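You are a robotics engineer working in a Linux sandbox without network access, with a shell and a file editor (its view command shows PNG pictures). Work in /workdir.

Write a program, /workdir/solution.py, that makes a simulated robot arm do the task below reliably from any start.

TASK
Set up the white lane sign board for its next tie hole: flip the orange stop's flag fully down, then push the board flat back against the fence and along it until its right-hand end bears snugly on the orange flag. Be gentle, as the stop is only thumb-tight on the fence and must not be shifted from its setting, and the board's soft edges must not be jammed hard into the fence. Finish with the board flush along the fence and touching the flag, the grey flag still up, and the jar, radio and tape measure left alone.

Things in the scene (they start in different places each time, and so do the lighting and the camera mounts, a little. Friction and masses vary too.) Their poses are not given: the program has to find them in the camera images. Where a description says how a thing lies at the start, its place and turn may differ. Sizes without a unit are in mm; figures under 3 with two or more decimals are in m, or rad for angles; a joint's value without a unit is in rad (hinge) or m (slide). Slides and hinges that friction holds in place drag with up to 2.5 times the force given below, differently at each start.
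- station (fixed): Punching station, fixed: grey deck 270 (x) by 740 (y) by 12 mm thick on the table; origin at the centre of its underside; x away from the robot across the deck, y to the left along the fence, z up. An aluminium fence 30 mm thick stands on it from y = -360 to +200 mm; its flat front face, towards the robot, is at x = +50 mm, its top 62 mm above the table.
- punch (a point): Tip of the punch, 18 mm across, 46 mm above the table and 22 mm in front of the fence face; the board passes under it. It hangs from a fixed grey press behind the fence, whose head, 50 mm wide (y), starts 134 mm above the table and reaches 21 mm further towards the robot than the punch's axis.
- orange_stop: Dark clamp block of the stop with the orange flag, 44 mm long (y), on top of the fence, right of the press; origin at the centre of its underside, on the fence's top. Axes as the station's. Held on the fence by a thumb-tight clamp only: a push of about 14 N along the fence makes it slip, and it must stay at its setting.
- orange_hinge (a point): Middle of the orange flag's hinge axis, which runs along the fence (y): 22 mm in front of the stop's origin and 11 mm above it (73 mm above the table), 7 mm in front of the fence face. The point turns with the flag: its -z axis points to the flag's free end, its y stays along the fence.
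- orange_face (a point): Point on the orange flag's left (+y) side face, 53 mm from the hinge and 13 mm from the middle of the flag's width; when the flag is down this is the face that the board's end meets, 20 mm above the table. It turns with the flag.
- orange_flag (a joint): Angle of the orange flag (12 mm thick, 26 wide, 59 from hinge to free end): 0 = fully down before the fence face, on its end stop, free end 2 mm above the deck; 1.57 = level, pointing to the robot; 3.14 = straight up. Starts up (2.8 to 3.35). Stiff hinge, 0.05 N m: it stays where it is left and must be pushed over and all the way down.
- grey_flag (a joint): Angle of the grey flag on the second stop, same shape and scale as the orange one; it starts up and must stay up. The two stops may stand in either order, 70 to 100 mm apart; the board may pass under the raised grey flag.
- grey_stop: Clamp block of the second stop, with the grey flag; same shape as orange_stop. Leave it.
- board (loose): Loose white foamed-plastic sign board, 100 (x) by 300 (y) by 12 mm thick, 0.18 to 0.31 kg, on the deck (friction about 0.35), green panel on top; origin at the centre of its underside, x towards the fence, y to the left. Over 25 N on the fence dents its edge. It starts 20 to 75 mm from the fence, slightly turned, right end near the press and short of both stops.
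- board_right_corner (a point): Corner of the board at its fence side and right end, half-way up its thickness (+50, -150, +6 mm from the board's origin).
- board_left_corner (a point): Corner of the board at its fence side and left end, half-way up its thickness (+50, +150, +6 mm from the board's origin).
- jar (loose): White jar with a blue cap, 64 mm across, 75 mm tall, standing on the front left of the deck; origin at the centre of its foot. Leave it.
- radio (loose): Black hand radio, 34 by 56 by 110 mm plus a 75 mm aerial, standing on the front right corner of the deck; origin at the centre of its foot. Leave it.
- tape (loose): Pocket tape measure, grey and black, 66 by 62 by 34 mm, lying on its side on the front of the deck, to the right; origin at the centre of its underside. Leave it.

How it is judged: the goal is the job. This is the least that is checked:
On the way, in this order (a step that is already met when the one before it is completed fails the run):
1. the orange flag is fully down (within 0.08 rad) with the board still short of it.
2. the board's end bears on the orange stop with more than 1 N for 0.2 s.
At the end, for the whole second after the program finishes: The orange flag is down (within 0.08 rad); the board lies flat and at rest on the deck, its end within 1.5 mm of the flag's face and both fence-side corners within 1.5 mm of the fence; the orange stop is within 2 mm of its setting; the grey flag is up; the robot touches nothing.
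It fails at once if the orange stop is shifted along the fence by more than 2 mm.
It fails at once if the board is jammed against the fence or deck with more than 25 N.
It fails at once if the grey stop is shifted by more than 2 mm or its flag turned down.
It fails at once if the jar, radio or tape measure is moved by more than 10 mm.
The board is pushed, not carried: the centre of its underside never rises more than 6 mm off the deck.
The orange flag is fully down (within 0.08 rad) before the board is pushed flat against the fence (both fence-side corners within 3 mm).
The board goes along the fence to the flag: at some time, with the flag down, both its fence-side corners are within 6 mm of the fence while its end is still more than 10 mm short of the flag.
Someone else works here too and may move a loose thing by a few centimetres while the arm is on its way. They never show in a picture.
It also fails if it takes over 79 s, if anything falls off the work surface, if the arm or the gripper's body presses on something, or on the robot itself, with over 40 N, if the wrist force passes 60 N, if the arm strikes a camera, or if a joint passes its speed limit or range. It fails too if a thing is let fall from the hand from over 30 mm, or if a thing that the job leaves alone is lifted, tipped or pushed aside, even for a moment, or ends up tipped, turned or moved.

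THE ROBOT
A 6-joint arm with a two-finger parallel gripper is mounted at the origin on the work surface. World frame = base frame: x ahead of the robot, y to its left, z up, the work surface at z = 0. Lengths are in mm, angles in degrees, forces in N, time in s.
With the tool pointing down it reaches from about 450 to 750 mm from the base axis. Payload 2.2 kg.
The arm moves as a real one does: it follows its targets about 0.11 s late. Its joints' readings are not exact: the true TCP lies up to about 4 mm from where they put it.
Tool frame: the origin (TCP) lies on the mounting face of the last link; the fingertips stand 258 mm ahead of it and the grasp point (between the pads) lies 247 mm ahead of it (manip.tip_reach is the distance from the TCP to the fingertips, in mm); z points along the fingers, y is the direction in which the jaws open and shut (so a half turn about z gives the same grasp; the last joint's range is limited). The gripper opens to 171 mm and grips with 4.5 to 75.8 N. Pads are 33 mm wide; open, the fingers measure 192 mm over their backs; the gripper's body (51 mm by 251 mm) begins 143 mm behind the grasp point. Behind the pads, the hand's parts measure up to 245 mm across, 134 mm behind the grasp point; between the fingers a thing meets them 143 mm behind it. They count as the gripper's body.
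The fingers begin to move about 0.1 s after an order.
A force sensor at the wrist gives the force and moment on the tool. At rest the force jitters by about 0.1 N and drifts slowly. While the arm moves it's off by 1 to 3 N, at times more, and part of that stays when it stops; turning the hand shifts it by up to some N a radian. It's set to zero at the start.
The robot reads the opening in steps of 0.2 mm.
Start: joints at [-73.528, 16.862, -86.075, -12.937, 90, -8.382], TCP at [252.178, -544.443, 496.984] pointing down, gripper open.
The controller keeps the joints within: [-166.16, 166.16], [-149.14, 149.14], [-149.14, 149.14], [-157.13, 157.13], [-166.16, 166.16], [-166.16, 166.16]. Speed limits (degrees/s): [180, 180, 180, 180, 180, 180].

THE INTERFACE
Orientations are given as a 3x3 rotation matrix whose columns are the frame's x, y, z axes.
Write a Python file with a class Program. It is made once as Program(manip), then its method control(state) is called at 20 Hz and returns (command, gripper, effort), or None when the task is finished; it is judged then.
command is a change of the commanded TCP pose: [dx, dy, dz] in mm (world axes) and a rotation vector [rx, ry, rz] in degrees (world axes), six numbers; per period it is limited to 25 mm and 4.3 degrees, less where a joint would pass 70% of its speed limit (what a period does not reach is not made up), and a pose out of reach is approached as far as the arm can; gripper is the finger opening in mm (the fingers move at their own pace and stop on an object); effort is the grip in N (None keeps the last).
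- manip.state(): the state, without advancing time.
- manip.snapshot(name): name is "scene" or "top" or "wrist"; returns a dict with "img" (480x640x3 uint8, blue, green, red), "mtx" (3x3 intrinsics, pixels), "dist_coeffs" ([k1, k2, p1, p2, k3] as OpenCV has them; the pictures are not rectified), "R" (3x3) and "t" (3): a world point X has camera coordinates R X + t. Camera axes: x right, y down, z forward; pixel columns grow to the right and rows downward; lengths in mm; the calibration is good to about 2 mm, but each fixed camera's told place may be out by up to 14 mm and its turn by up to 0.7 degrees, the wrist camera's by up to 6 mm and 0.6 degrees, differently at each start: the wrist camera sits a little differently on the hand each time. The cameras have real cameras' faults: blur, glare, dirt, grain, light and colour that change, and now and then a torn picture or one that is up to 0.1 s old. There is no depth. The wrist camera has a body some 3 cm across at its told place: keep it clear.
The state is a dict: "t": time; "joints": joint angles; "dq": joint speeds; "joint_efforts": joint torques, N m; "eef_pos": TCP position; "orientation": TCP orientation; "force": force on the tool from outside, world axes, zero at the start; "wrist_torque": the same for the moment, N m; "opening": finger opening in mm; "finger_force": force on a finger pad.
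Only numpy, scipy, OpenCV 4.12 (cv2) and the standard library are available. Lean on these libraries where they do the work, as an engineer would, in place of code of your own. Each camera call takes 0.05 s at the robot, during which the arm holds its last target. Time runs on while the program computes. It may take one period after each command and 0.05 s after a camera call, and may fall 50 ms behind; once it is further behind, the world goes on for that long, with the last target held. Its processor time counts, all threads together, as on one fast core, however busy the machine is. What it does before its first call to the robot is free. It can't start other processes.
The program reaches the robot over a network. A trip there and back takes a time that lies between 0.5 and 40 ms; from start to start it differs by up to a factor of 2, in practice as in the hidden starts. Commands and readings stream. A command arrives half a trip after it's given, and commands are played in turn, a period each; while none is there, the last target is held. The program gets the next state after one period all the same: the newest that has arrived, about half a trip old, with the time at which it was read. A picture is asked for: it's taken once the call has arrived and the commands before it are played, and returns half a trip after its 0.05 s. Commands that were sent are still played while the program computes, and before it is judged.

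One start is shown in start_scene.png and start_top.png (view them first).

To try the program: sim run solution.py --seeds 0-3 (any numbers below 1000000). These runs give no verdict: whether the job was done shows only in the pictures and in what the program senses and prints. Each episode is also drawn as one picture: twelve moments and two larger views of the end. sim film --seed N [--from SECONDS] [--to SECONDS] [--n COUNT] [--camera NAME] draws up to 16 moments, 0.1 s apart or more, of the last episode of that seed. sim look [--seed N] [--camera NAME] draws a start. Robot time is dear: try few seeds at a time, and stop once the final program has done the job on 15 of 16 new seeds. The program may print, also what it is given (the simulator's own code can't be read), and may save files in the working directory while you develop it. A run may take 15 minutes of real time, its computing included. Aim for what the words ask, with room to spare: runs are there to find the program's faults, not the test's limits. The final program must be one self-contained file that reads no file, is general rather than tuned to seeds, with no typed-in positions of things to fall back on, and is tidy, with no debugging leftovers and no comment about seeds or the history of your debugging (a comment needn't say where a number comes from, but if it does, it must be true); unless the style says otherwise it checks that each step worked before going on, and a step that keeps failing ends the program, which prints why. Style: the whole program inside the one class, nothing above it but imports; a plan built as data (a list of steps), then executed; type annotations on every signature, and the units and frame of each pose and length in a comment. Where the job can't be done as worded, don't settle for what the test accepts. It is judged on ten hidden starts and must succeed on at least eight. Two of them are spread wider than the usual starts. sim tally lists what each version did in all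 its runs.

View /workdir/start_scene.png

View /workdir/start_top.png

```bash
cd /workdir; ls -la; sim --help; sim run --help; sim look --help; sim film --help; nproc; python3 -c "import cv2,scipy,numpy;print(cv2.__version__,scipy.__version__,numpy.__version__)"
```

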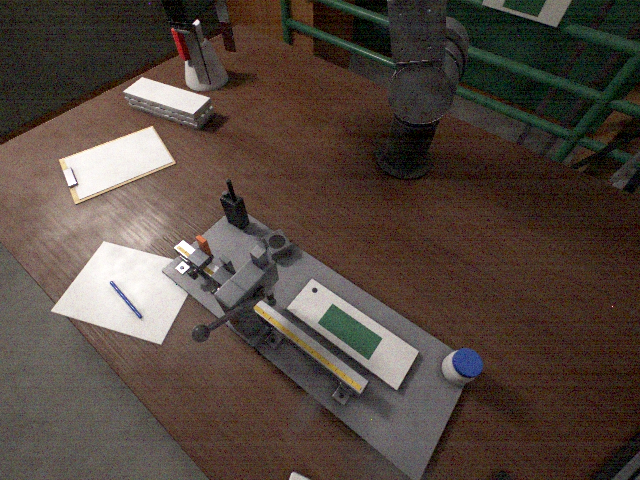

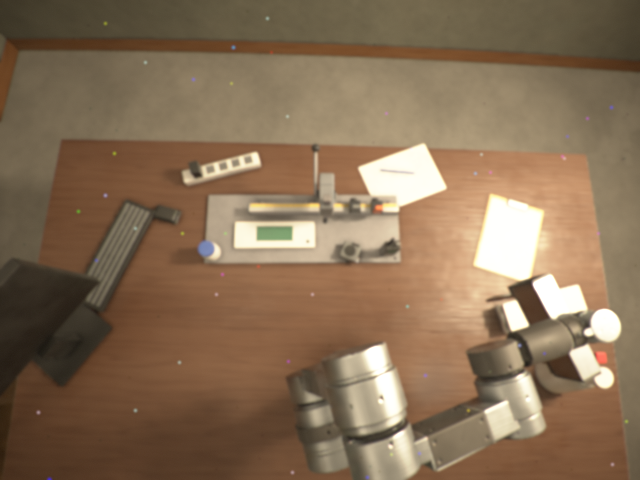

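```text
total 960
drwxr-xr-x  3 agent agent   4096 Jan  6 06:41 .
drwxr-xr-x 23 root  root    4096 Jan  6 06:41 ..
drwxr-xr-x  2 agent agent   4096 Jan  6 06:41 pics
-rw-r--r--  1 agent agent 653891 Jan  1  1970 start_scene.png
-rw-r--r--  1 agent agent 312896 Jan  1  1970 start_top.png
usage: sim [-h] {run,look,film,tally} ...

positional arguments:
  {run,look,film,tally}

options:
  -h, --help            show this help message and exit
usage: sim run [-h] [--seeds SEEDS] [--film] program

positional arguments:
  program

options:
  -h, --help     show this help message and exit
  --seeds SEEDS
  --film
usage: sim look [-h] [--seed SEED] [--camera CAMERA]

options:
  -h, --help       show this help message and exit
  --seed SEED
  --camera CAMERA
usage: sim film [-h] [--seed SEED] [--from START] [--to STOP] [--n N]
                [--camera CAMERA]

options:
  -h, --help       show this help message and exit
  --seed SEED
  --from START
  --to STOP
  --n N
  --camera CAMERA
4
4.12.0 1.16.1 2.3.5
```

```bash
cd /workdir; for s in 0 1 2; do sim look --seed $s; done; sim look --seed 0 --camera wrist; ls -la pics
```

```text
picture: /workdir/pics/look_1.png
picture: /workdir/pics/look_2.png
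picture: /workdir/pics/look_3.png
picture: /workdir/pics/look_4.png
total 1716
drwxr-xr-x 2 agent agent   4096 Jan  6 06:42 .
drwxr-xr-x 3 agent agent   4096 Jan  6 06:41 ..
-rw-r--r-- 1 agent agent 584926 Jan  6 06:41 look_1.png
-rw-r--r-- 1 agent agent 381562 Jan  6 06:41 look_2.png
-rw-r--r-- 1 agent agent 363335 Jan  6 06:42 look_3.png
-rw-r--r-- 1 agent agent 410185 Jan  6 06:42 look_4.png
```

View /workdir/pics/look_1.png

View /workdir/pics/look_2.png

View /workdir/pics/look_3.png

View /workdir/pics/look_4.png

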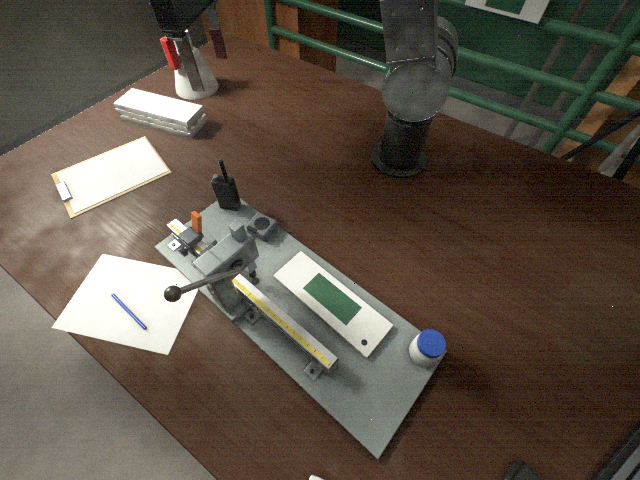

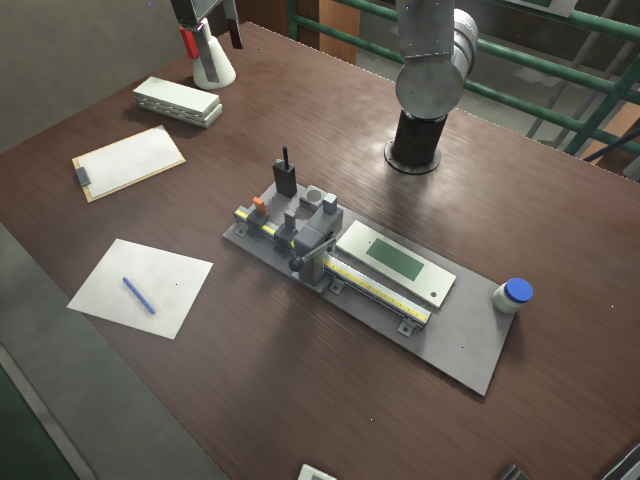

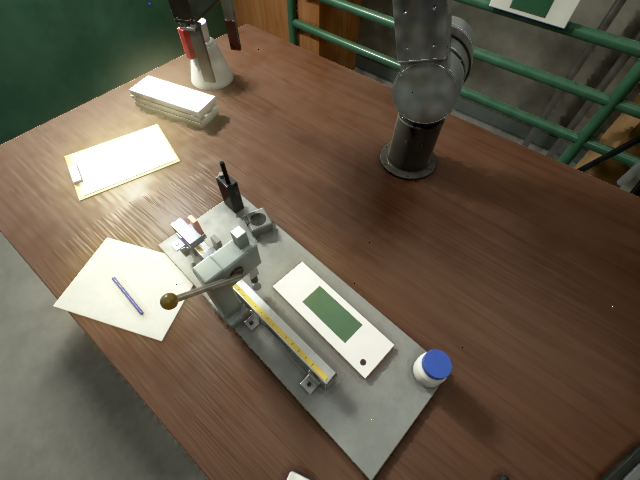

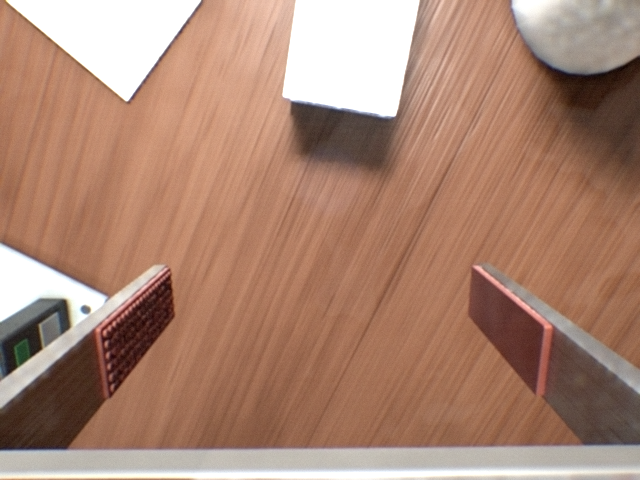

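```bash
cd /workdir; mkdir -p dev data; cat > dev/probe0.py <<'E'
import numpy as np, pickle, time, os
class Program:
    def __init__(s, manip):
        s.m=manip
        np.set_printoptions(precision=3,suppress=True)
        print([a for a in dir(manip) if not a.startswith('_')], manip.tip_reach, os.getcwd())
        st=manip.state(); print(st)
        d={'st':st}
        for n in ['scene','top','wrist']:
            c=manip.snapshot(n); d[n]=c
            print(n,{k:v for k,v in c.items() if k!='img'}, 'pos',-np.array(c['R']).T@np.array(c['t']))
        c=d['wrist'];R=np.array(st['orientation'])
        print('cam in tool',R.T@(-c['R'].T@c['t']-st['eef_pos']),R.T@c['R'].T)
        pickle.dump(d,open('data/p0_%d.pkl'%(time.time()*1000%1e9),'wb'))
    def control(s,state): return None
E
sim run dev/probe0.py --seeds 0; ls data
```

```text
seed 0: ran (1.56 s)
  peaks (forces smoothed over 0.04 s; joint_speed as a share of its limit): {'wrist_N': 0.11, 'joint_speed': 0.0}
  printed:
    ['MotionError', 'snapshot', 'state', 'tip_reach'] 258.5 /workdir
    {'t': 0.0, 'joints': array([-73.534,  16.864, -86.655, -12.621,  90.004,  -8.386]), 'dq': array([-0.046, -0.056, -0.164, -0.088, -0.248, -0.   ]), 'joint_efforts': array([  0.009, -46.155,  27.933,  -6.284,  -0.021,   0.003]), 'eef_pos': array([ 251.665, -542.925,  490.673]), 'orientation': array([[ 0.42 , -0.907, -0.004],
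           [-0.907, -0.42 ,  0.015],
           [-0.015, -0.002, -1.   ]]), 'force': array([0., 0., 0.]), 'wrist_torque': array([-0., -0.,  0.]), 'finger_force': 0.0, 'opening': 171.405}
    scene {'mtx': array([[332.133,   0.   , 319.5  ],
           [  0.   , 332.133, 239.5  ],
           [  0.   ,   0.   ,   1.   ]]), 'dist_coeffs': array([0.002, 0.   , 0.   , 0.   , 0.   ]), 'R': array([[-0.573,  0.82 ,  0.013],
           [ 0.674,  0.479, -0.562],
           [-0.467, -0.313, -0.827]]), 't': array([ 260.615, -265.332, 1123.195])} pos [852.316 265.539 776.489]
    top {'mtx': array([[332.286,   0.   , 325.786],
           [  0.   , 332.286, 260.643],
           [  0.   ,   0.   ,   1.   ]]), 'dist_coeffs': array([-0.028,  0.   ,  0.   ,  0.   ,  0.   ]), 'R': array([[ 0.005, -1.   ,  0.   ],
           [-0.981, -0.005, -0.194],
           [ 0.194,  0.001, -0.981]]), 't': array([   8.986,  493.492, 1161.73 ])} pos [ 259.308   10.636 1235.264]
    wrist {'mtx': array([[432.4,   0. , 320.5],
           [  0. , 432.2, 239.9],
           [  0. ,   0. ,   1. ]]), 'dist_coeffs': array([-0.028,  0.018,  0.   ,  0.   ,  0.   ]), 'R': array([[-0.908, -0.419, -0.002],
           [-0.406,  0.878,  0.251],
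           [-0.104,  0.229, -0.968]]), 't': array([  1.408, 542.209, 625.929])} pos [ 286.563 -618.97   469.614]
    cam in tool [83.986  0.342 19.761] [[-0.001 -0.972 -0.236]
     [ 1.    -0.001  0.   ]
     [-0.    -0.236  0.972]]
1 run
p0_217747949.pkl
```

```bash
cd /workdir; cat > dev/base.py <<'E'
import numpy as np, pickle, time, os, cv2
from scipy.spatial.transform import Rotation as Rot
def down(yaw):
    c,s=np.cos(np.radians(yaw)),np.sin(np.radians(yaw))
    return np.array([[c,s,0],[s,-c,0],[0,0,-1.]])
class Program:
    def __init__(s, manip):
        s.m=manip; np.set_printoptions(precision=2,suppress=True)
        s.st=manip.state(); s.p=np.array(s.st['eef_pos']); s.R=np.array(s.st['orientation']); s.g=171
        s.log=[]; s.pics=[]; s.gen=s.run()
    def control(s,st):
        s.st=st; s.log.append((dict(st),s.p.copy(),s.R.copy()))
        c=next(s.gen,None)
        if c is None:
            f='data/%s_%d.pkl'%(s.tag,time.time()*1000%1e9); pickle.dump((s.log,s.pics),open(f,'wb')); print(f); return None
        return c,s.g,20
    def move(s,p,R,v=300,w=60):
        p0,R0=s.p.copy(),s.R.copy(); rv=Rot.from_matrix(R@R0.T).as_rotvec(); p=np.array(p,float)
        n=int(np.ceil(max(np.linalg.norm(p-p0)/v,np.degrees(np.linalg.norm(rv))/w,.2)*1.57*20)); u0=0
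        for i in range(1,n+1):
            u=.5-.5*np.cos(np.pi*i/n); s.p=p0+u*(p-p0); s.R=Rot.from_rotvec(rv*u).as_matrix()@R0
            yield np.r_[(u-u0)*(p-p0),np.degrees(rv)*(u-u0)]; u0=u
    def wait(s,t):
        for i in range(int(t*20)): yield np.zeros(6)
    def snap(s,*names):
        for n in names:
            c=s.m.snapshot(n); s.pics.append((n,c,s.m.state()))
        print(len(s.pics),s.st['t'],s.st['eef_pos']-s.p,np.degrees(Rot.from_matrix(s.st['orientation']@s.R.T).as_rotvec()),s.st['joints'],s.st['force'])
E
cat dev/base.py > dev/probe1.py; cat >> dev/probe1.py <<'E'
    tag='p1'
    def run(s):
        s.snap('top','scene','wrist')
        yield from s.move([470,-300,640],down(-25))
        yield from s.move([510,60,660],down(0)); yield from s.wait(.6); s.snap('wrist','top','scene')
        yield from s.move([510,-100,580],down(0)); yield from s.wait(.6); s.snap('wrist')
        s.g=0
        yield from s.move([560,-60,570],down(-90)); yield from s.wait(.6); s.snap('wrist','scene')
        yield from s.move([480,-140,540],down(-90)); yield from s.wait(.6); s.snap('wrist')
        yield from s.move([480,200,540],down(0)); yield from s.wait(.6); s.snap('wrist')
        yield from s.move([560,200,570],down(90)); yield from s.wait(.6); s.snap('wrist','scene')
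E
sim run dev/probe1.py --seeds 0
cat > dev/show.py <<'E'
import sys,pickle,cv2,numpy as np
log,pics=pickle.load(open(sys.argv[1],'rb'))[:2]
idx=[int(a) for a in sys.argv[2].split(',')]
ims=[pics[i][1]['img'] for i in idx]
if len(ims)%2: ims.append(ims[0]*0)
cv2.imwrite('pics/show.png',np.vstack([np.hstack(ims[i:i+2]) for i in range(0,len(ims),2)]))
E
python3 dev/show.py data/p1_*.pkl 3,6,7,9,10,11
```

View /workdir/pics/show.png

```text
seed 0: ran (18.69 s, 0.08 s of it while the program computed)
  peaks (forces smoothed over 0.04 s; joint_speed as a share of its limit): {'wrist_N': 2.15, 'joint_speed': 0.35}
  printed:
    3 0.0 [0. 0. 0.] [0. 0. 0.] [-73.53  16.86 -86.65 -12.62  90.    -8.39] [0. 0. 0.]
    6 4.6417 [ 0.49 -1.77  6.32] [-0.15 -0.89 -0.02] [ -3.28   1.76 -70.36  16.99  89.9   -3.26] [-0.4  -0.31 -0.05]
    7 6.4417 [ 0.51 -1.12  6.63] [-0.13 -0.93  0.04] [-20.9    0.47 -87.88   0.74  90.21 -20.94] [-0.57  0.09 -0.04]
    9 9.5333 [ 0.67 -1.57  5.93] [-0.87  0.17  0.  ] [-15.09   8.72 -80.38   0.84  89.11  74.91] [ 0.27 -0.22 -0.13]
    10 10.95 [ 0.64 -1.17  6.48] [-0.9   0.12  0.04] [-26.32  -2.74 -98.55  -6.1   89.14  63.64] [0.25 0.03 0.14]
    11 14.0333 [ 0.52 -1.62  6.35] [-0.14 -0.89 -0.  ] [ 12.79   0.69 -95.65  -7.18  89.67  12.79] [-0.64 -0.12  0.07]
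    13 17.125 [ 0.64 -1.47  5.99] [ 0.88 -0.11  0.  ] [ 10.96  14.43 -73.56   1.73  90.84 -79.04] [-0.43 -0.92  0.21]
    data/p1_217861153.pkl
seed 0 drawn, picture: /workdir/pics/film_2_0.png
1 run
```

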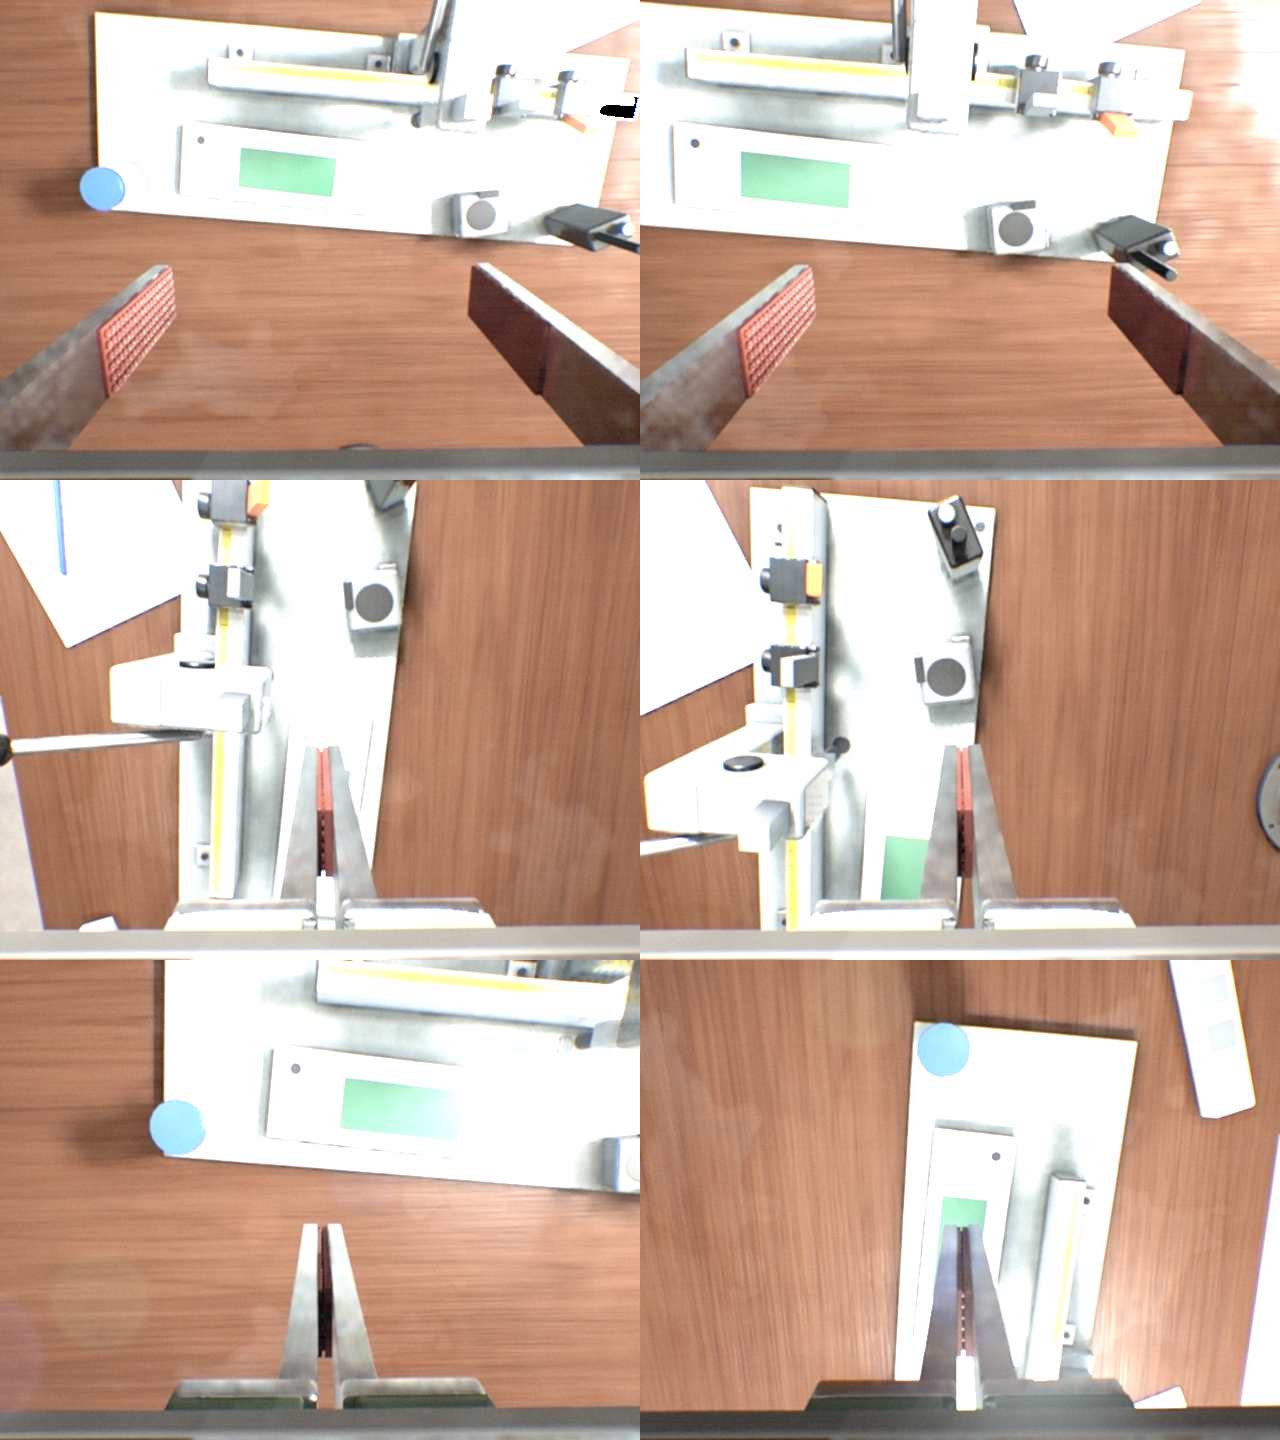

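```bash
cd /workdir; python3 - <<'E'
import pickle,glob,numpy as np,cv2
np.set_printoptions(precision=2,suppress=True,linewidth=200)
log,pics=pickle.load(open(glob.glob('data/p1_*')[0],'rb'))
for st,p,R in log[:130:3]: print(round(st['t'],2),st['eef_pos']-p,st['force'],st['wrist_torque'],st['opening'])
print([ (n,c.keys()) for n,c,s in pics][0])
a=cv2.resize(pics[8][1]['img'][60:460,120:520],None,fx=2.5,fy=2.5,interpolation=cv2.INTER_CUBIC)
b=cv2.resize(pics[9][1]['img'][0:400,0:400],None,fx=2.5,fy=2.5,interpolation=cv2.INTER_CUBIC)
cv2.imwrite('pics/show.png',np.hstack([a,b]))
E
```

View /workdir/pics/show.png

View /workdir/pics/film_2_0.png

```text
0.0 [0. 0. 0.] [0. 0. 0.] [-0. -0.  0.] 171.405
0.39 [-3.31 -3.61 -2.22] [-0.42 -0.24 -0.18] [-0.02  0.03 -0.  ] 171.21
0.54 [ -9.05 -10.78  -3.95] [-0.84 -0.51 -1.28] [-0.05  0.05  0.  ] 171.015
0.69 [-13.71 -16.93  -4.08] [-1.22 -0.19 -0.29] [-0.03  0.04 -0.01] 171.015
0.84 [-17.72 -21.65  -6.01] [-0.6  -0.89 -0.31] [-0.01  0.04 -0.  ] 171.015
0.99 [-20.92 -25.    -9.09] [-0.53  0.13 -0.97] [ 0.01  0.04 -0.01] 171.015
1.14 [-22.91 -27.    -9.97] [-0.11  0.46  0.06] [ 0.01  0.03 -0.  ] 171.015
1.29 [-23.5  -27.39  -9.99] [-1.25 -0.48 -0.22] [0.02 0.04 0.  ] 171.015
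1.44 [-22.65 -26.15  -9.04] [-0.14 -0.98 -0.27] [0.04 0.01 0.01] 171.015
1.59 [-20.39 -23.26  -7.2 ] [-0.42  0.94  0.23] [0.05 0.01 0.  ] 171.015
1.74 [-17.07 -18.71  -3.48] [0.16 0.62 0.52] [ 0.07 -0.    0.01] 171.015
1.89 [-12.35 -13.38  -0.49] [0.9  0.47 0.39] [0.07 0.   0.01] 171.015
2.04 [-6.85 -7.21  3.29] [0.59 0.78 0.06] [0.11 0.   0.02] 171.015
2.19 [-1.16 -2.69  6.11] [-0.22  0.48  0.06] [ 0.09 -0.01  0.01] 171.015
2.34 [ -0.52 -10.14   5.43] [-0.28 -0.6  -0.1 ] [-0.06  0.04  0.  ] 171.015
2.49 [ -1.38 -19.79   4.37] [-1.09 -0.96 -0.73] [-0.05  0.05  0.01] 171.015
2.64 [ -2.43 -27.23   4.92] [-0.51 -0.79 -0.3 ] [-0.03  0.05  0.  ] 171.015
2.79 [ -3.17 -33.46   5.11] [-0.06 -0.34 -0.89] [-0.03  0.06 -0.  ] 171.015
2.94 [ -3.85 -38.01   5.15] [ 0.34  0.15 -0.33] [-0.    0.05 -0.  ] 171.015
3.09 [ -4.32 -40.3    5.36] [-0.2   1.25  0.4 ] [0.01 0.05 0.  ] 171.015
3.24 [ -4.57 -40.27   5.62] [ 0.02 -0.63  0.31] [0.03 0.05 0.01] 171.015
3.39 [ -4.51 -37.84   5.52] [-1.27 -0.43  0.62] [0.04 0.07 0.01] 171.015
3.54 [ -4.48 -33.03   5.67] [ 0.07 -0.04 -1.31] [0.07 0.06 0.  ] 171.015
3.69 [ -3.98 -26.33   6.4 ] [-0.58 -0.3   0.13] [0.07 0.05 0.01] 171.015
3.84 [ -3.01 -18.03   6.62] [0.09 0.66 0.29] [0.09 0.04 0.02] 171.015
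3.99 [-1.57 -8.97  6.86] [-0.57  1.17  0.48] [0.1  0.04 0.01] 171.015
4.14 [ 0.06 -2.17  6.34] [-0.48 -0.06 -0.29] [0.08 0.03 0.01] 171.015
4.29 [ 0.32 -1.82  6.36] [-0.61 -0.22 -0.12] [0.02 0.04 0.  ] 171.015
4.44 [ 0.4  -1.79  6.41] [-0.46 -0.22 -0.09] [ 0.02  0.05 -0.  ] 171.015
4.59 [ 0.47 -1.8   6.35] [-0.41 -0.16 -0.2 ] [ 0.01  0.05 -0.  ] 171.015
4.99 [0.52 2.76 8.46] [-0.45 -0.32 -0.05] [0.02 0.05 0.01] 171.015
5.14 [ 0.85 18.33 16.34] [-1.52  0.76 -0.54] [0.14 0.04 0.01] 171.015
5.29 [ 0.87 29.82 21.56] [-0.05  0.21  0.01] [0.11 0.05 0.01] 171.015
5.44 [ 0.76 34.   23.8 ] [-0.89  0.39  0.61] [0.05 0.04 0.01] 171.015
5.59 [ 0.67 29.56 21.23] [-1.11  0.2   0.43] [-0.01  0.01  0.01] 171.015
5.74 [ 0.18 17.6  15.71] [-0.11 -1.65  0.59] [-0.09  0.04 -0.  ] 171.015
5.89 [0.3  2.1  7.34] [-0.59 -2.19 -0.33] [-0.13  0.05 -0.01] 171.015
6.04 [ 0.5  -1.13  6.65] [-0.32 -0.11  0.31] [0.03 0.04 0.01] 171.015
6.19 [ 0.56 -1.14  6.54] [-0.56 -0.   -0.57] [0.03 0.05 0.01] 171.015
6.34 [ 0.55 -1.13  6.63] [-0.51 -0.05 -0.26] [0.03 0.05 0.  ] 171.015
6.58 [ 0.45 -1.23  6.46] [-0.49 -0.05  0.06] [0.02 0.04 0.  ] 171.015
6.73 [-0.29 -1.94  6.63] [-0.53 -0.11  0.25] [0.04 0.05 0.01] 166.725
6.88 [-1.22 -3.11  5.87] [-0.48 -0.12  0.31] [ 0.01  0.07 -0.  ] 148.98
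7.03 [-1.95 -3.73  6.17] [-0.25 -0.76  0.24] [0.01 0.06 0.01] 129.86999999999998
('top', dict_keys(['img', 'mtx', 'dist_coeffs', 'R', 't']))
```

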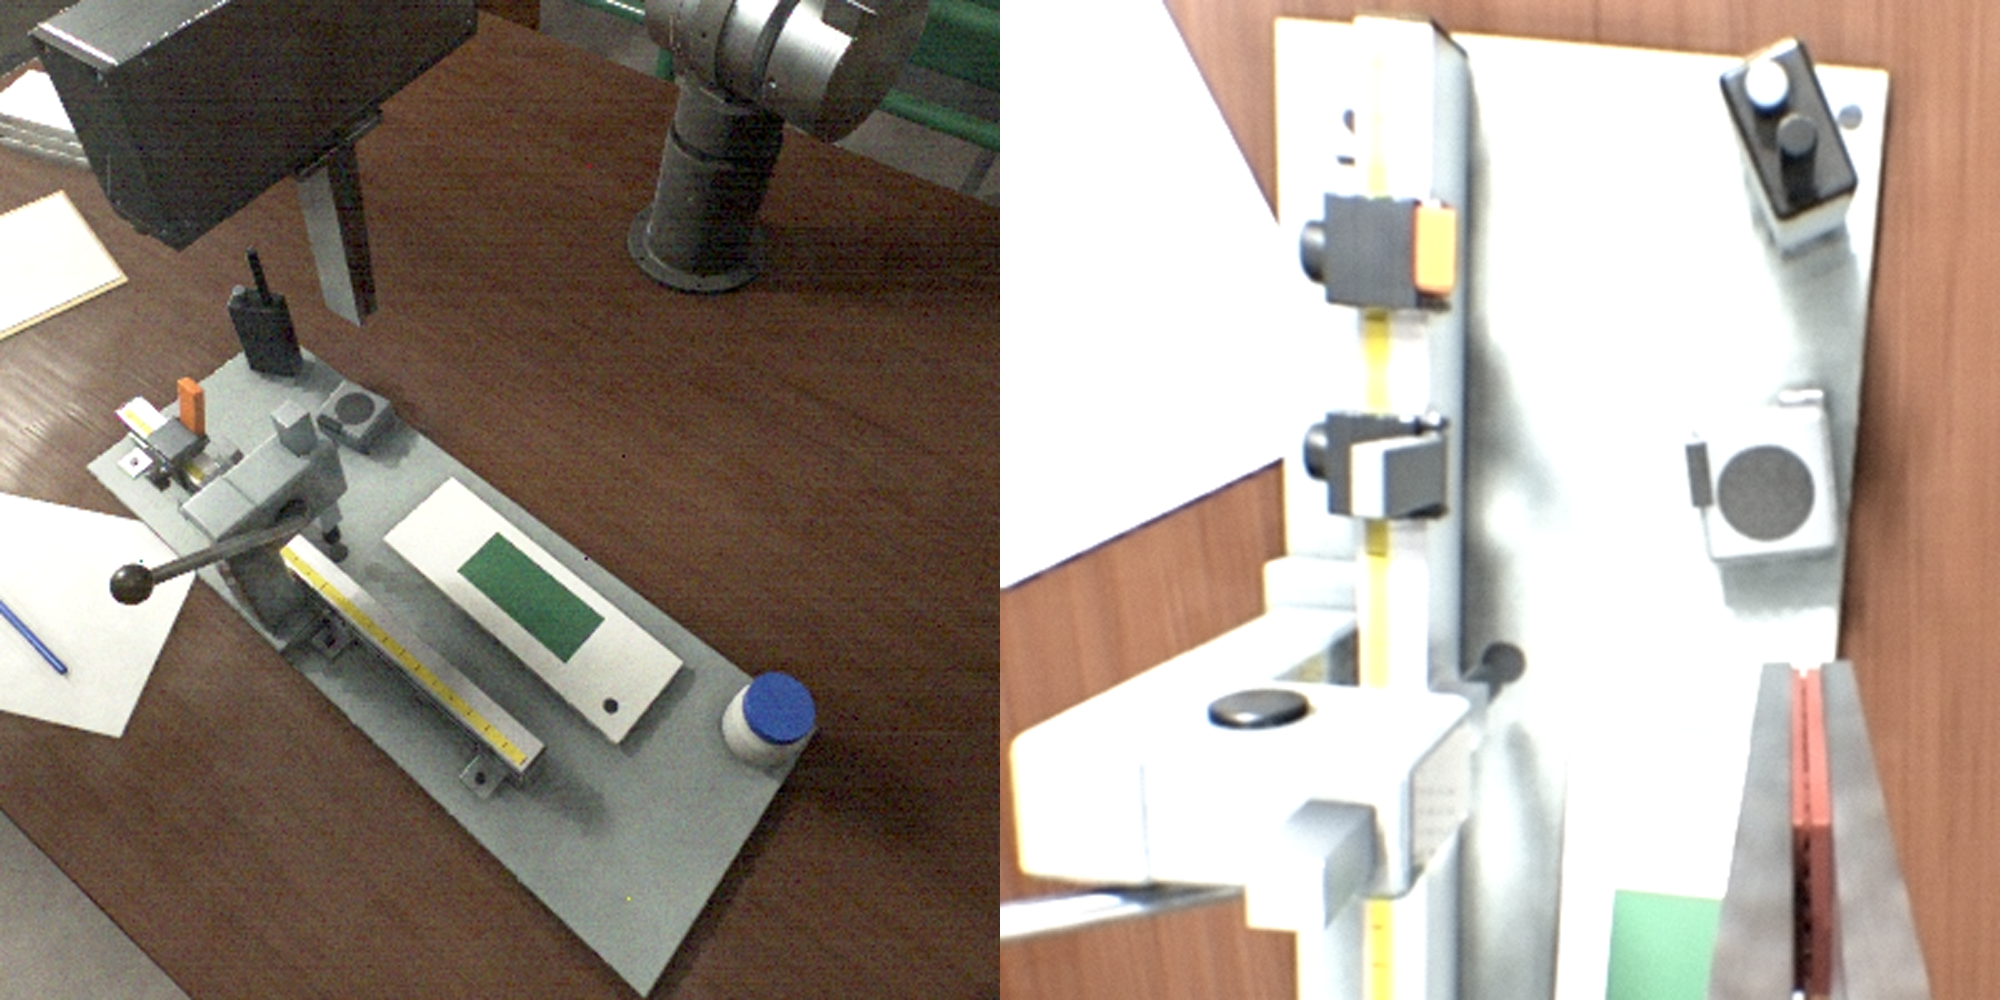

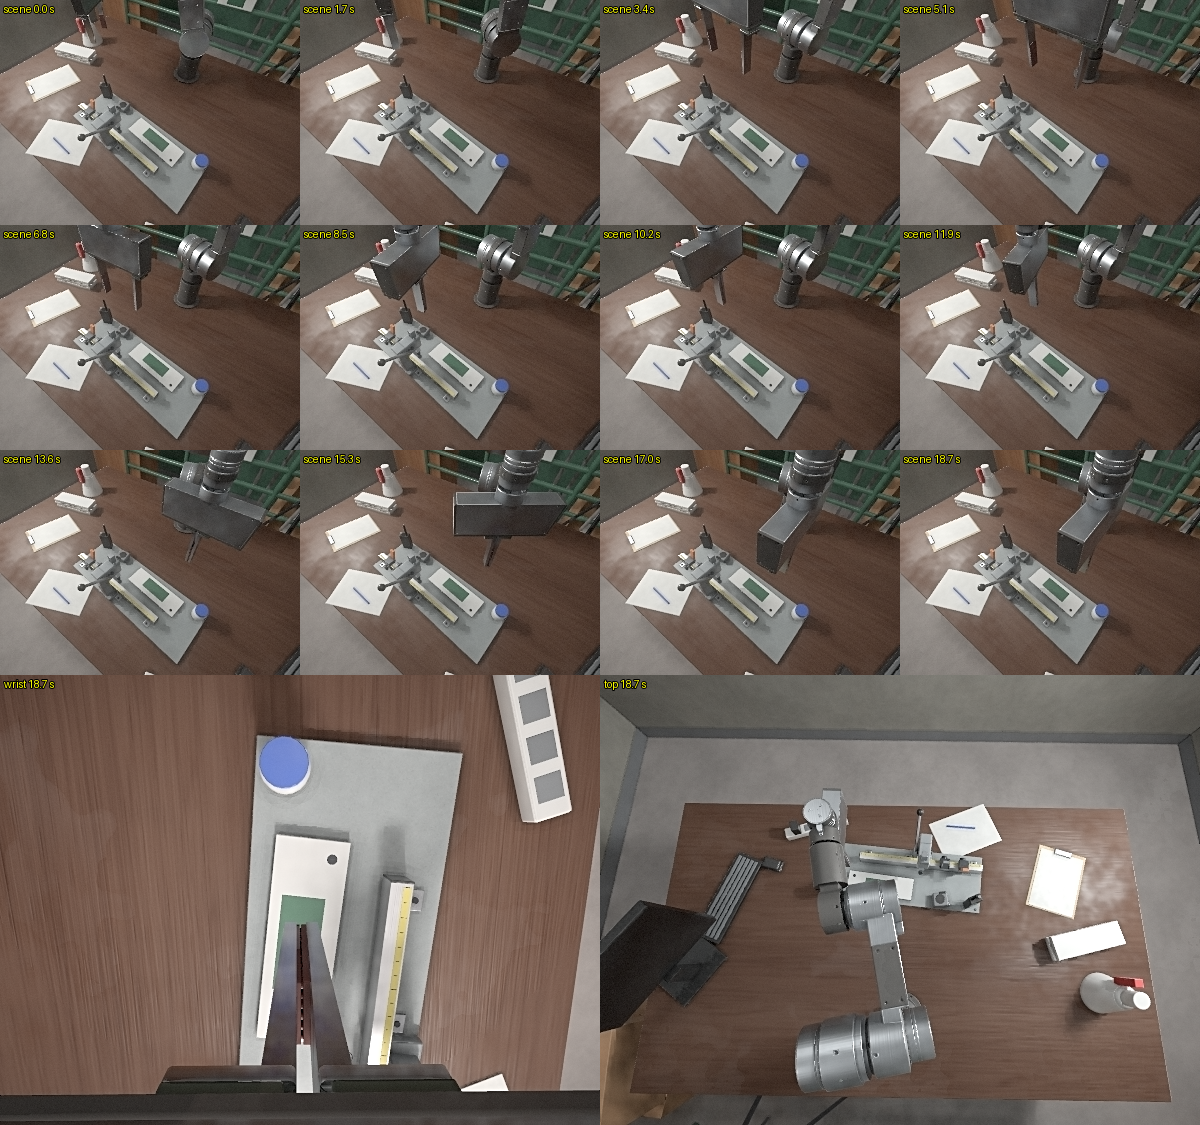

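```bash
cd /workdir; for s in $(seq 0 15); do f=$(sim look --seed $s --camera top | cut -d' ' -f2); mv $f data/top_$s.png; done; python3 - <<'E'
import cv2,numpy as np
ims=[cv2.resize(cv2.imread(f'data/top_{s}.png')[140:320,170:450],None,fx=1.75,fy=1.75,interpolation=cv2.INTER_CUBIC) for s in range(16)]
cv2.imwrite('pics/show.png',np.vstack([np.hstack(ims[i:i+4]) for i in range(0,16,4)]))
E
```

View /workdir/pics/show.png

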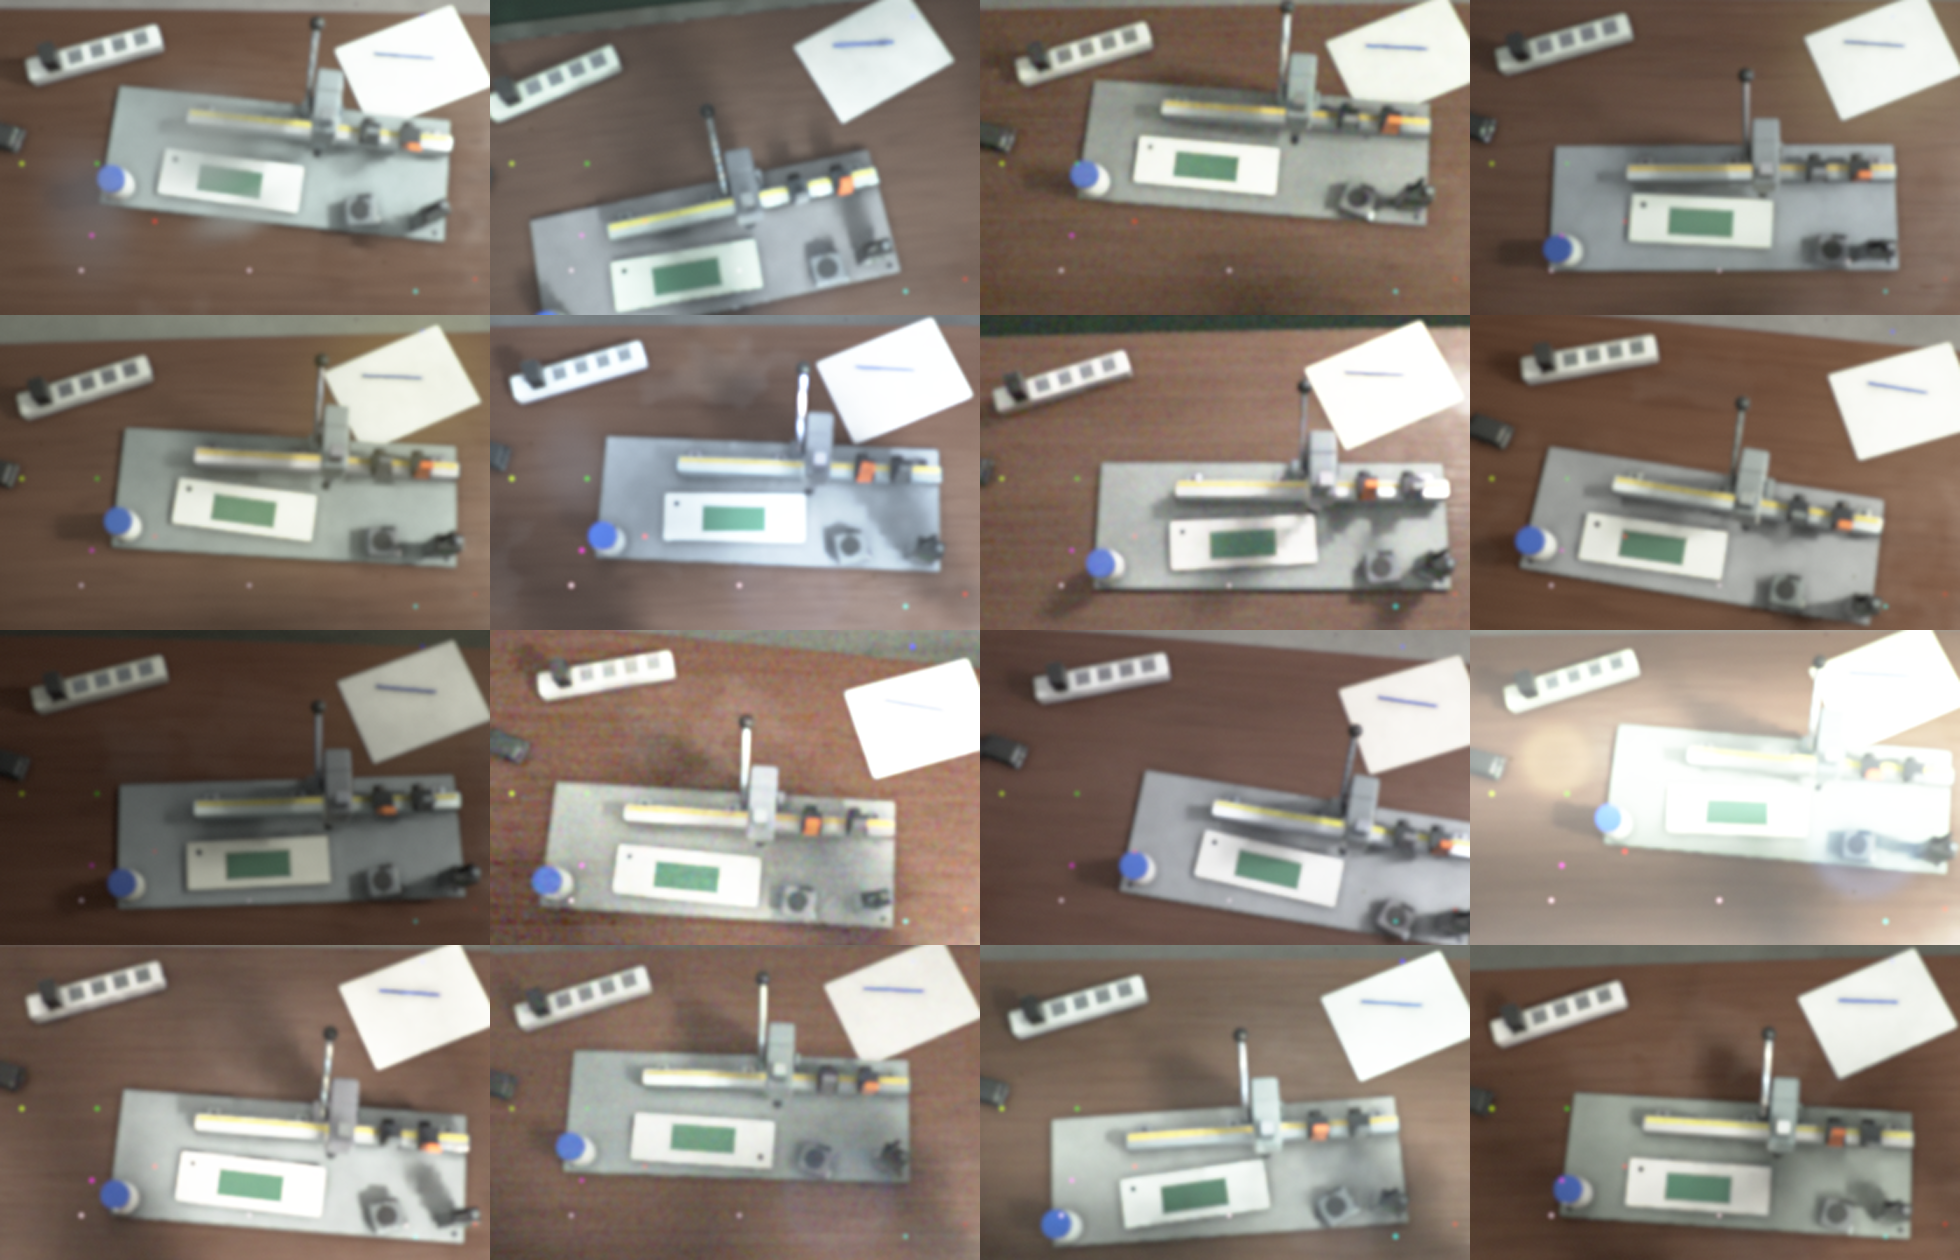

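```bash
cd /workdir; cat > dev/fit0.py <<'E'
import pickle,glob,numpy as np,cv2
from scipy.optimize import least_squares
from scipy.ndimage import map_coordinates,gaussian_filter1d
from scipy.spatial.transform import Rotation as Rot
np.set_printoptions(precision=2,suppress=True,linewidth=200)
log,pics=pickle.load(open(glob.glob('data/p1_*')[0],'rb'))
V=[pics[i][1] for i in (3,6,7,9,10,11)]
def proj(v,P,p,wr=True):
    W=Rot.from_euler('z',p[2],degrees=True).apply(P)+[p[0],p[1],p[3]]
    C=W@v['R'].T+v['t']
    if wr: C=Rot.from_rotvec(p[7:10],degrees=True).apply(C)+p[4:7]
    return cv2.projectPoints(C,np.zeros(3),np.zeros(3),v['mtx'],v['dist_coeffs'])[0][:,0]
cs=np.array([[-135,-370,12],[135,-370,12],[135,370,12],[-135,370,12.]])
P=[];N=[]
for a,b in zip(cs,np.roll(cs,-1,0)):
    n=int(np.linalg.norm(b-a)/8);d=(b-a)/np.linalg.norm(b-a)
    for u in np.linspace(.03,.97,n):P.append(a+u*(b-a));N.append([d[1],-d[0],0])
P=np.array(P);N=np.array(N)
p=np.zeros(11);p[:3]=[600,20,-5]
# init from corners of the overview
def ray(v,uv,z):
    d=v['R'].T@np.r_[cv2.undistortPoints(np.float64([[uv]]),v['mtx'],v['dist_coeffs'])[0,0],1];o=-v['R'].T@v['t'];return o+d*(z-o[2])/d[2]
a,b=ray(V[0],(96,13),12),ray(V[0],(629,58),12);print(a,b,np.linalg.norm(a-b))
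p[2]=np.degrees(np.arctan2(*(a-b)[1::-1]))-90;p[:2]=((a+b)/2-Rot.from_euler('z',p[2],degrees=True).apply([135,0,0]))[:2]
for rng in (14,8,4,4):
    obs=[]
    for v in V:
        im=v['img'].astype('f4');ch=cv2.GaussianBlur((im[...,2]-im[...,1])/(im.sum(2)+30),(0,0),1)
        u=proj(v,P,p);n=proj(v,P+N,p)-u;n/=np.linalg.norm(n,axis=1)[:,None]
        s=np.arange(-rng,rng+.1,.25);Q=u[:,None]+s[None,:,None]*n[:,None]
        g=gaussian_filter1d(map_coordinates(ch,[Q[...,1],Q[...,0]],order=1),3,order=1,axis=1)
        k=g.argmax(1);ok=(g.max(1)>.003)&(u[:,0]>5)&(u[:,0]<635)&(u[:,1]>5)&(u[:,1]<410)
        obs.append((P[ok],Q[np.arange(len(k)),k][ok],n[ok]))
    def res(p): return np.concatenate([((proj(v,X,p)-q)*n).sum(1)+p[10] for v,(X,q,n) in zip(V,obs)]+[p[3:10]/[3,3,3,3,.3,.3,.3]])
    p=least_squares(res,p,loss='cauchy',f_scale=.7).x;print(p,np.median(abs(res(p))),len(res(p)))
def ortho(v,z,x0,x1,y0,y1,sc=2):
    X,Y=np.meshgrid(np.arange(x1,x0,-1/sc),np.arange(y1,y0,-1/sc),indexing='ij')
    u=proj(v,np.c_[X.ravel(),Y.ravel(),X.ravel()*0+z],p).reshape(*X.shape,2).astype('f4')
    o=cv2.remap(v['img'],u[...,0],u[...,1],cv2.INTER_CUBIC)
    for y in range(int(np.ceil(y0/50))*50,y1,50): cv2.line(o,((y1-y)*sc,0),((y1-y)*sc,999),(255,0,0),1);cv2.putText(o,str(y),((y1-y)*sc,12),0,.4,(0,0,255))
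    for x in range(int(np.ceil(x0/50))*50,x1,50): cv2.line(o,(0,(x1-x)*sc),(9999,(x1-x)*sc),(255,0,0),1);cv2.putText(o,str(x),(0,(x1-x)*sc),0,.4,(0,0,255))
    return o
cv2.imwrite('pics/show.png',np.vstack([ortho(V[0],24,-150,150,-400,400),ortho(V[1],62,-20,150,-400,400),ortho(V[3],62,-20,150,-400,400),ortho(V[5],62,-20,150,-400,400)]))
def tri(l):
    f=lambda X:np.concatenate([proj(V[i],X[None],p)[0]-uv for i,uv in l]);r=least_squares(f,[0,0,100.]);return r.x,abs(r.fun).max()
print('knob',tri([(1,(530,247)),(3,(307,46))]),'aerial',tri([(1,(532,276)),(3,(319,54))]))
print('head top rear right',tri([(2,(111,185)),(3,(6,296))]),'head top front right',tri([(2,(270,190)),(3,(165,308))]))
print('ram top',tri([(2,(222,224)),(3,(99,368))]))
for i in (0,1,4):
    im=V[i]['img'].astype('f4');g=im[...,1]-im[...,2];m=(g>np.percentile(g,99.5)/2).astype('u1');c=max(cv2.findContours(m,0,1)[0],key=cv2.contourArea)[:,0]
    X,Y=np.meshgrid(np.arange(-150,50,.5),np.arange(-50,300,.5),indexing='ij');u=proj(V[i],np.c_[X.ravel(),Y.ravel(),X.ravel()*0+24],p).reshape(*X.shape,2).astype('f4')
    o=cv2.remap(g,u[...,0],u[...,1],1);m=(o>np.percentile(o,95)/2).astype('u1');c=max(cv2.findContours(m,0,1)[0],key=cv2.contourArea);r=cv2.minAreaRect(c);print(r[0][1]/2-150,r[0][0]/2-50,np.array(r[1])/2,r[2])
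E
python3 dev/fit0.py
```

View /workdir/pics/show.png

```text
[767.15 360.49  12.  ] [ 709.65 -373.85   12.  ] 736.5866137944685
[607.95   0.55  -5.94  -0.78  -1.67   3.93   1.05  -0.13   0.14  -1.31   0.92] 0.1602316032154122 820
[607.83   0.64  -5.96  -0.91  -1.89   4.37   1.19  -0.08   0.15  -1.32   0.88] 0.1644031150470464 793
[607.85   0.66  -5.96  -0.96  -1.9    4.43   1.25  -0.07   0.15  -1.31   0.9 ] 0.1345483703730389 766
[607.84   0.67  -5.96  -0.92  -1.89   4.38   1.21  -0.08   0.15  -1.31   0.89] 0.14907943677702995 766
knob (array([ -86.42, -321.94,  148.89]), np.float64(4.149365881771132)) aerial (array([ -99.72, -305.57,  198.33]), np.float64(1.0434066475467034))
head top rear right (array([ 127.4 , -109.11,  214.31]), np.float64(0.7806821013402043)) head top front right (array([  -1.21, -116.7 ,  231.13]), np.float64(1.249429253810888))
ram top (array([ 21.61, -98.04, 286.37]), np.float64(3.028045651396866))
-58.766075134277344 95.630615234375 [136.12  56.19] 1.8626209497451782
-58.908355712890625 97.19503784179688 [137.19  57.04] 1.709814190864563
-58.04417419433594 100.26997375488281 [126.03  56.89] 1.7098139524459839
```

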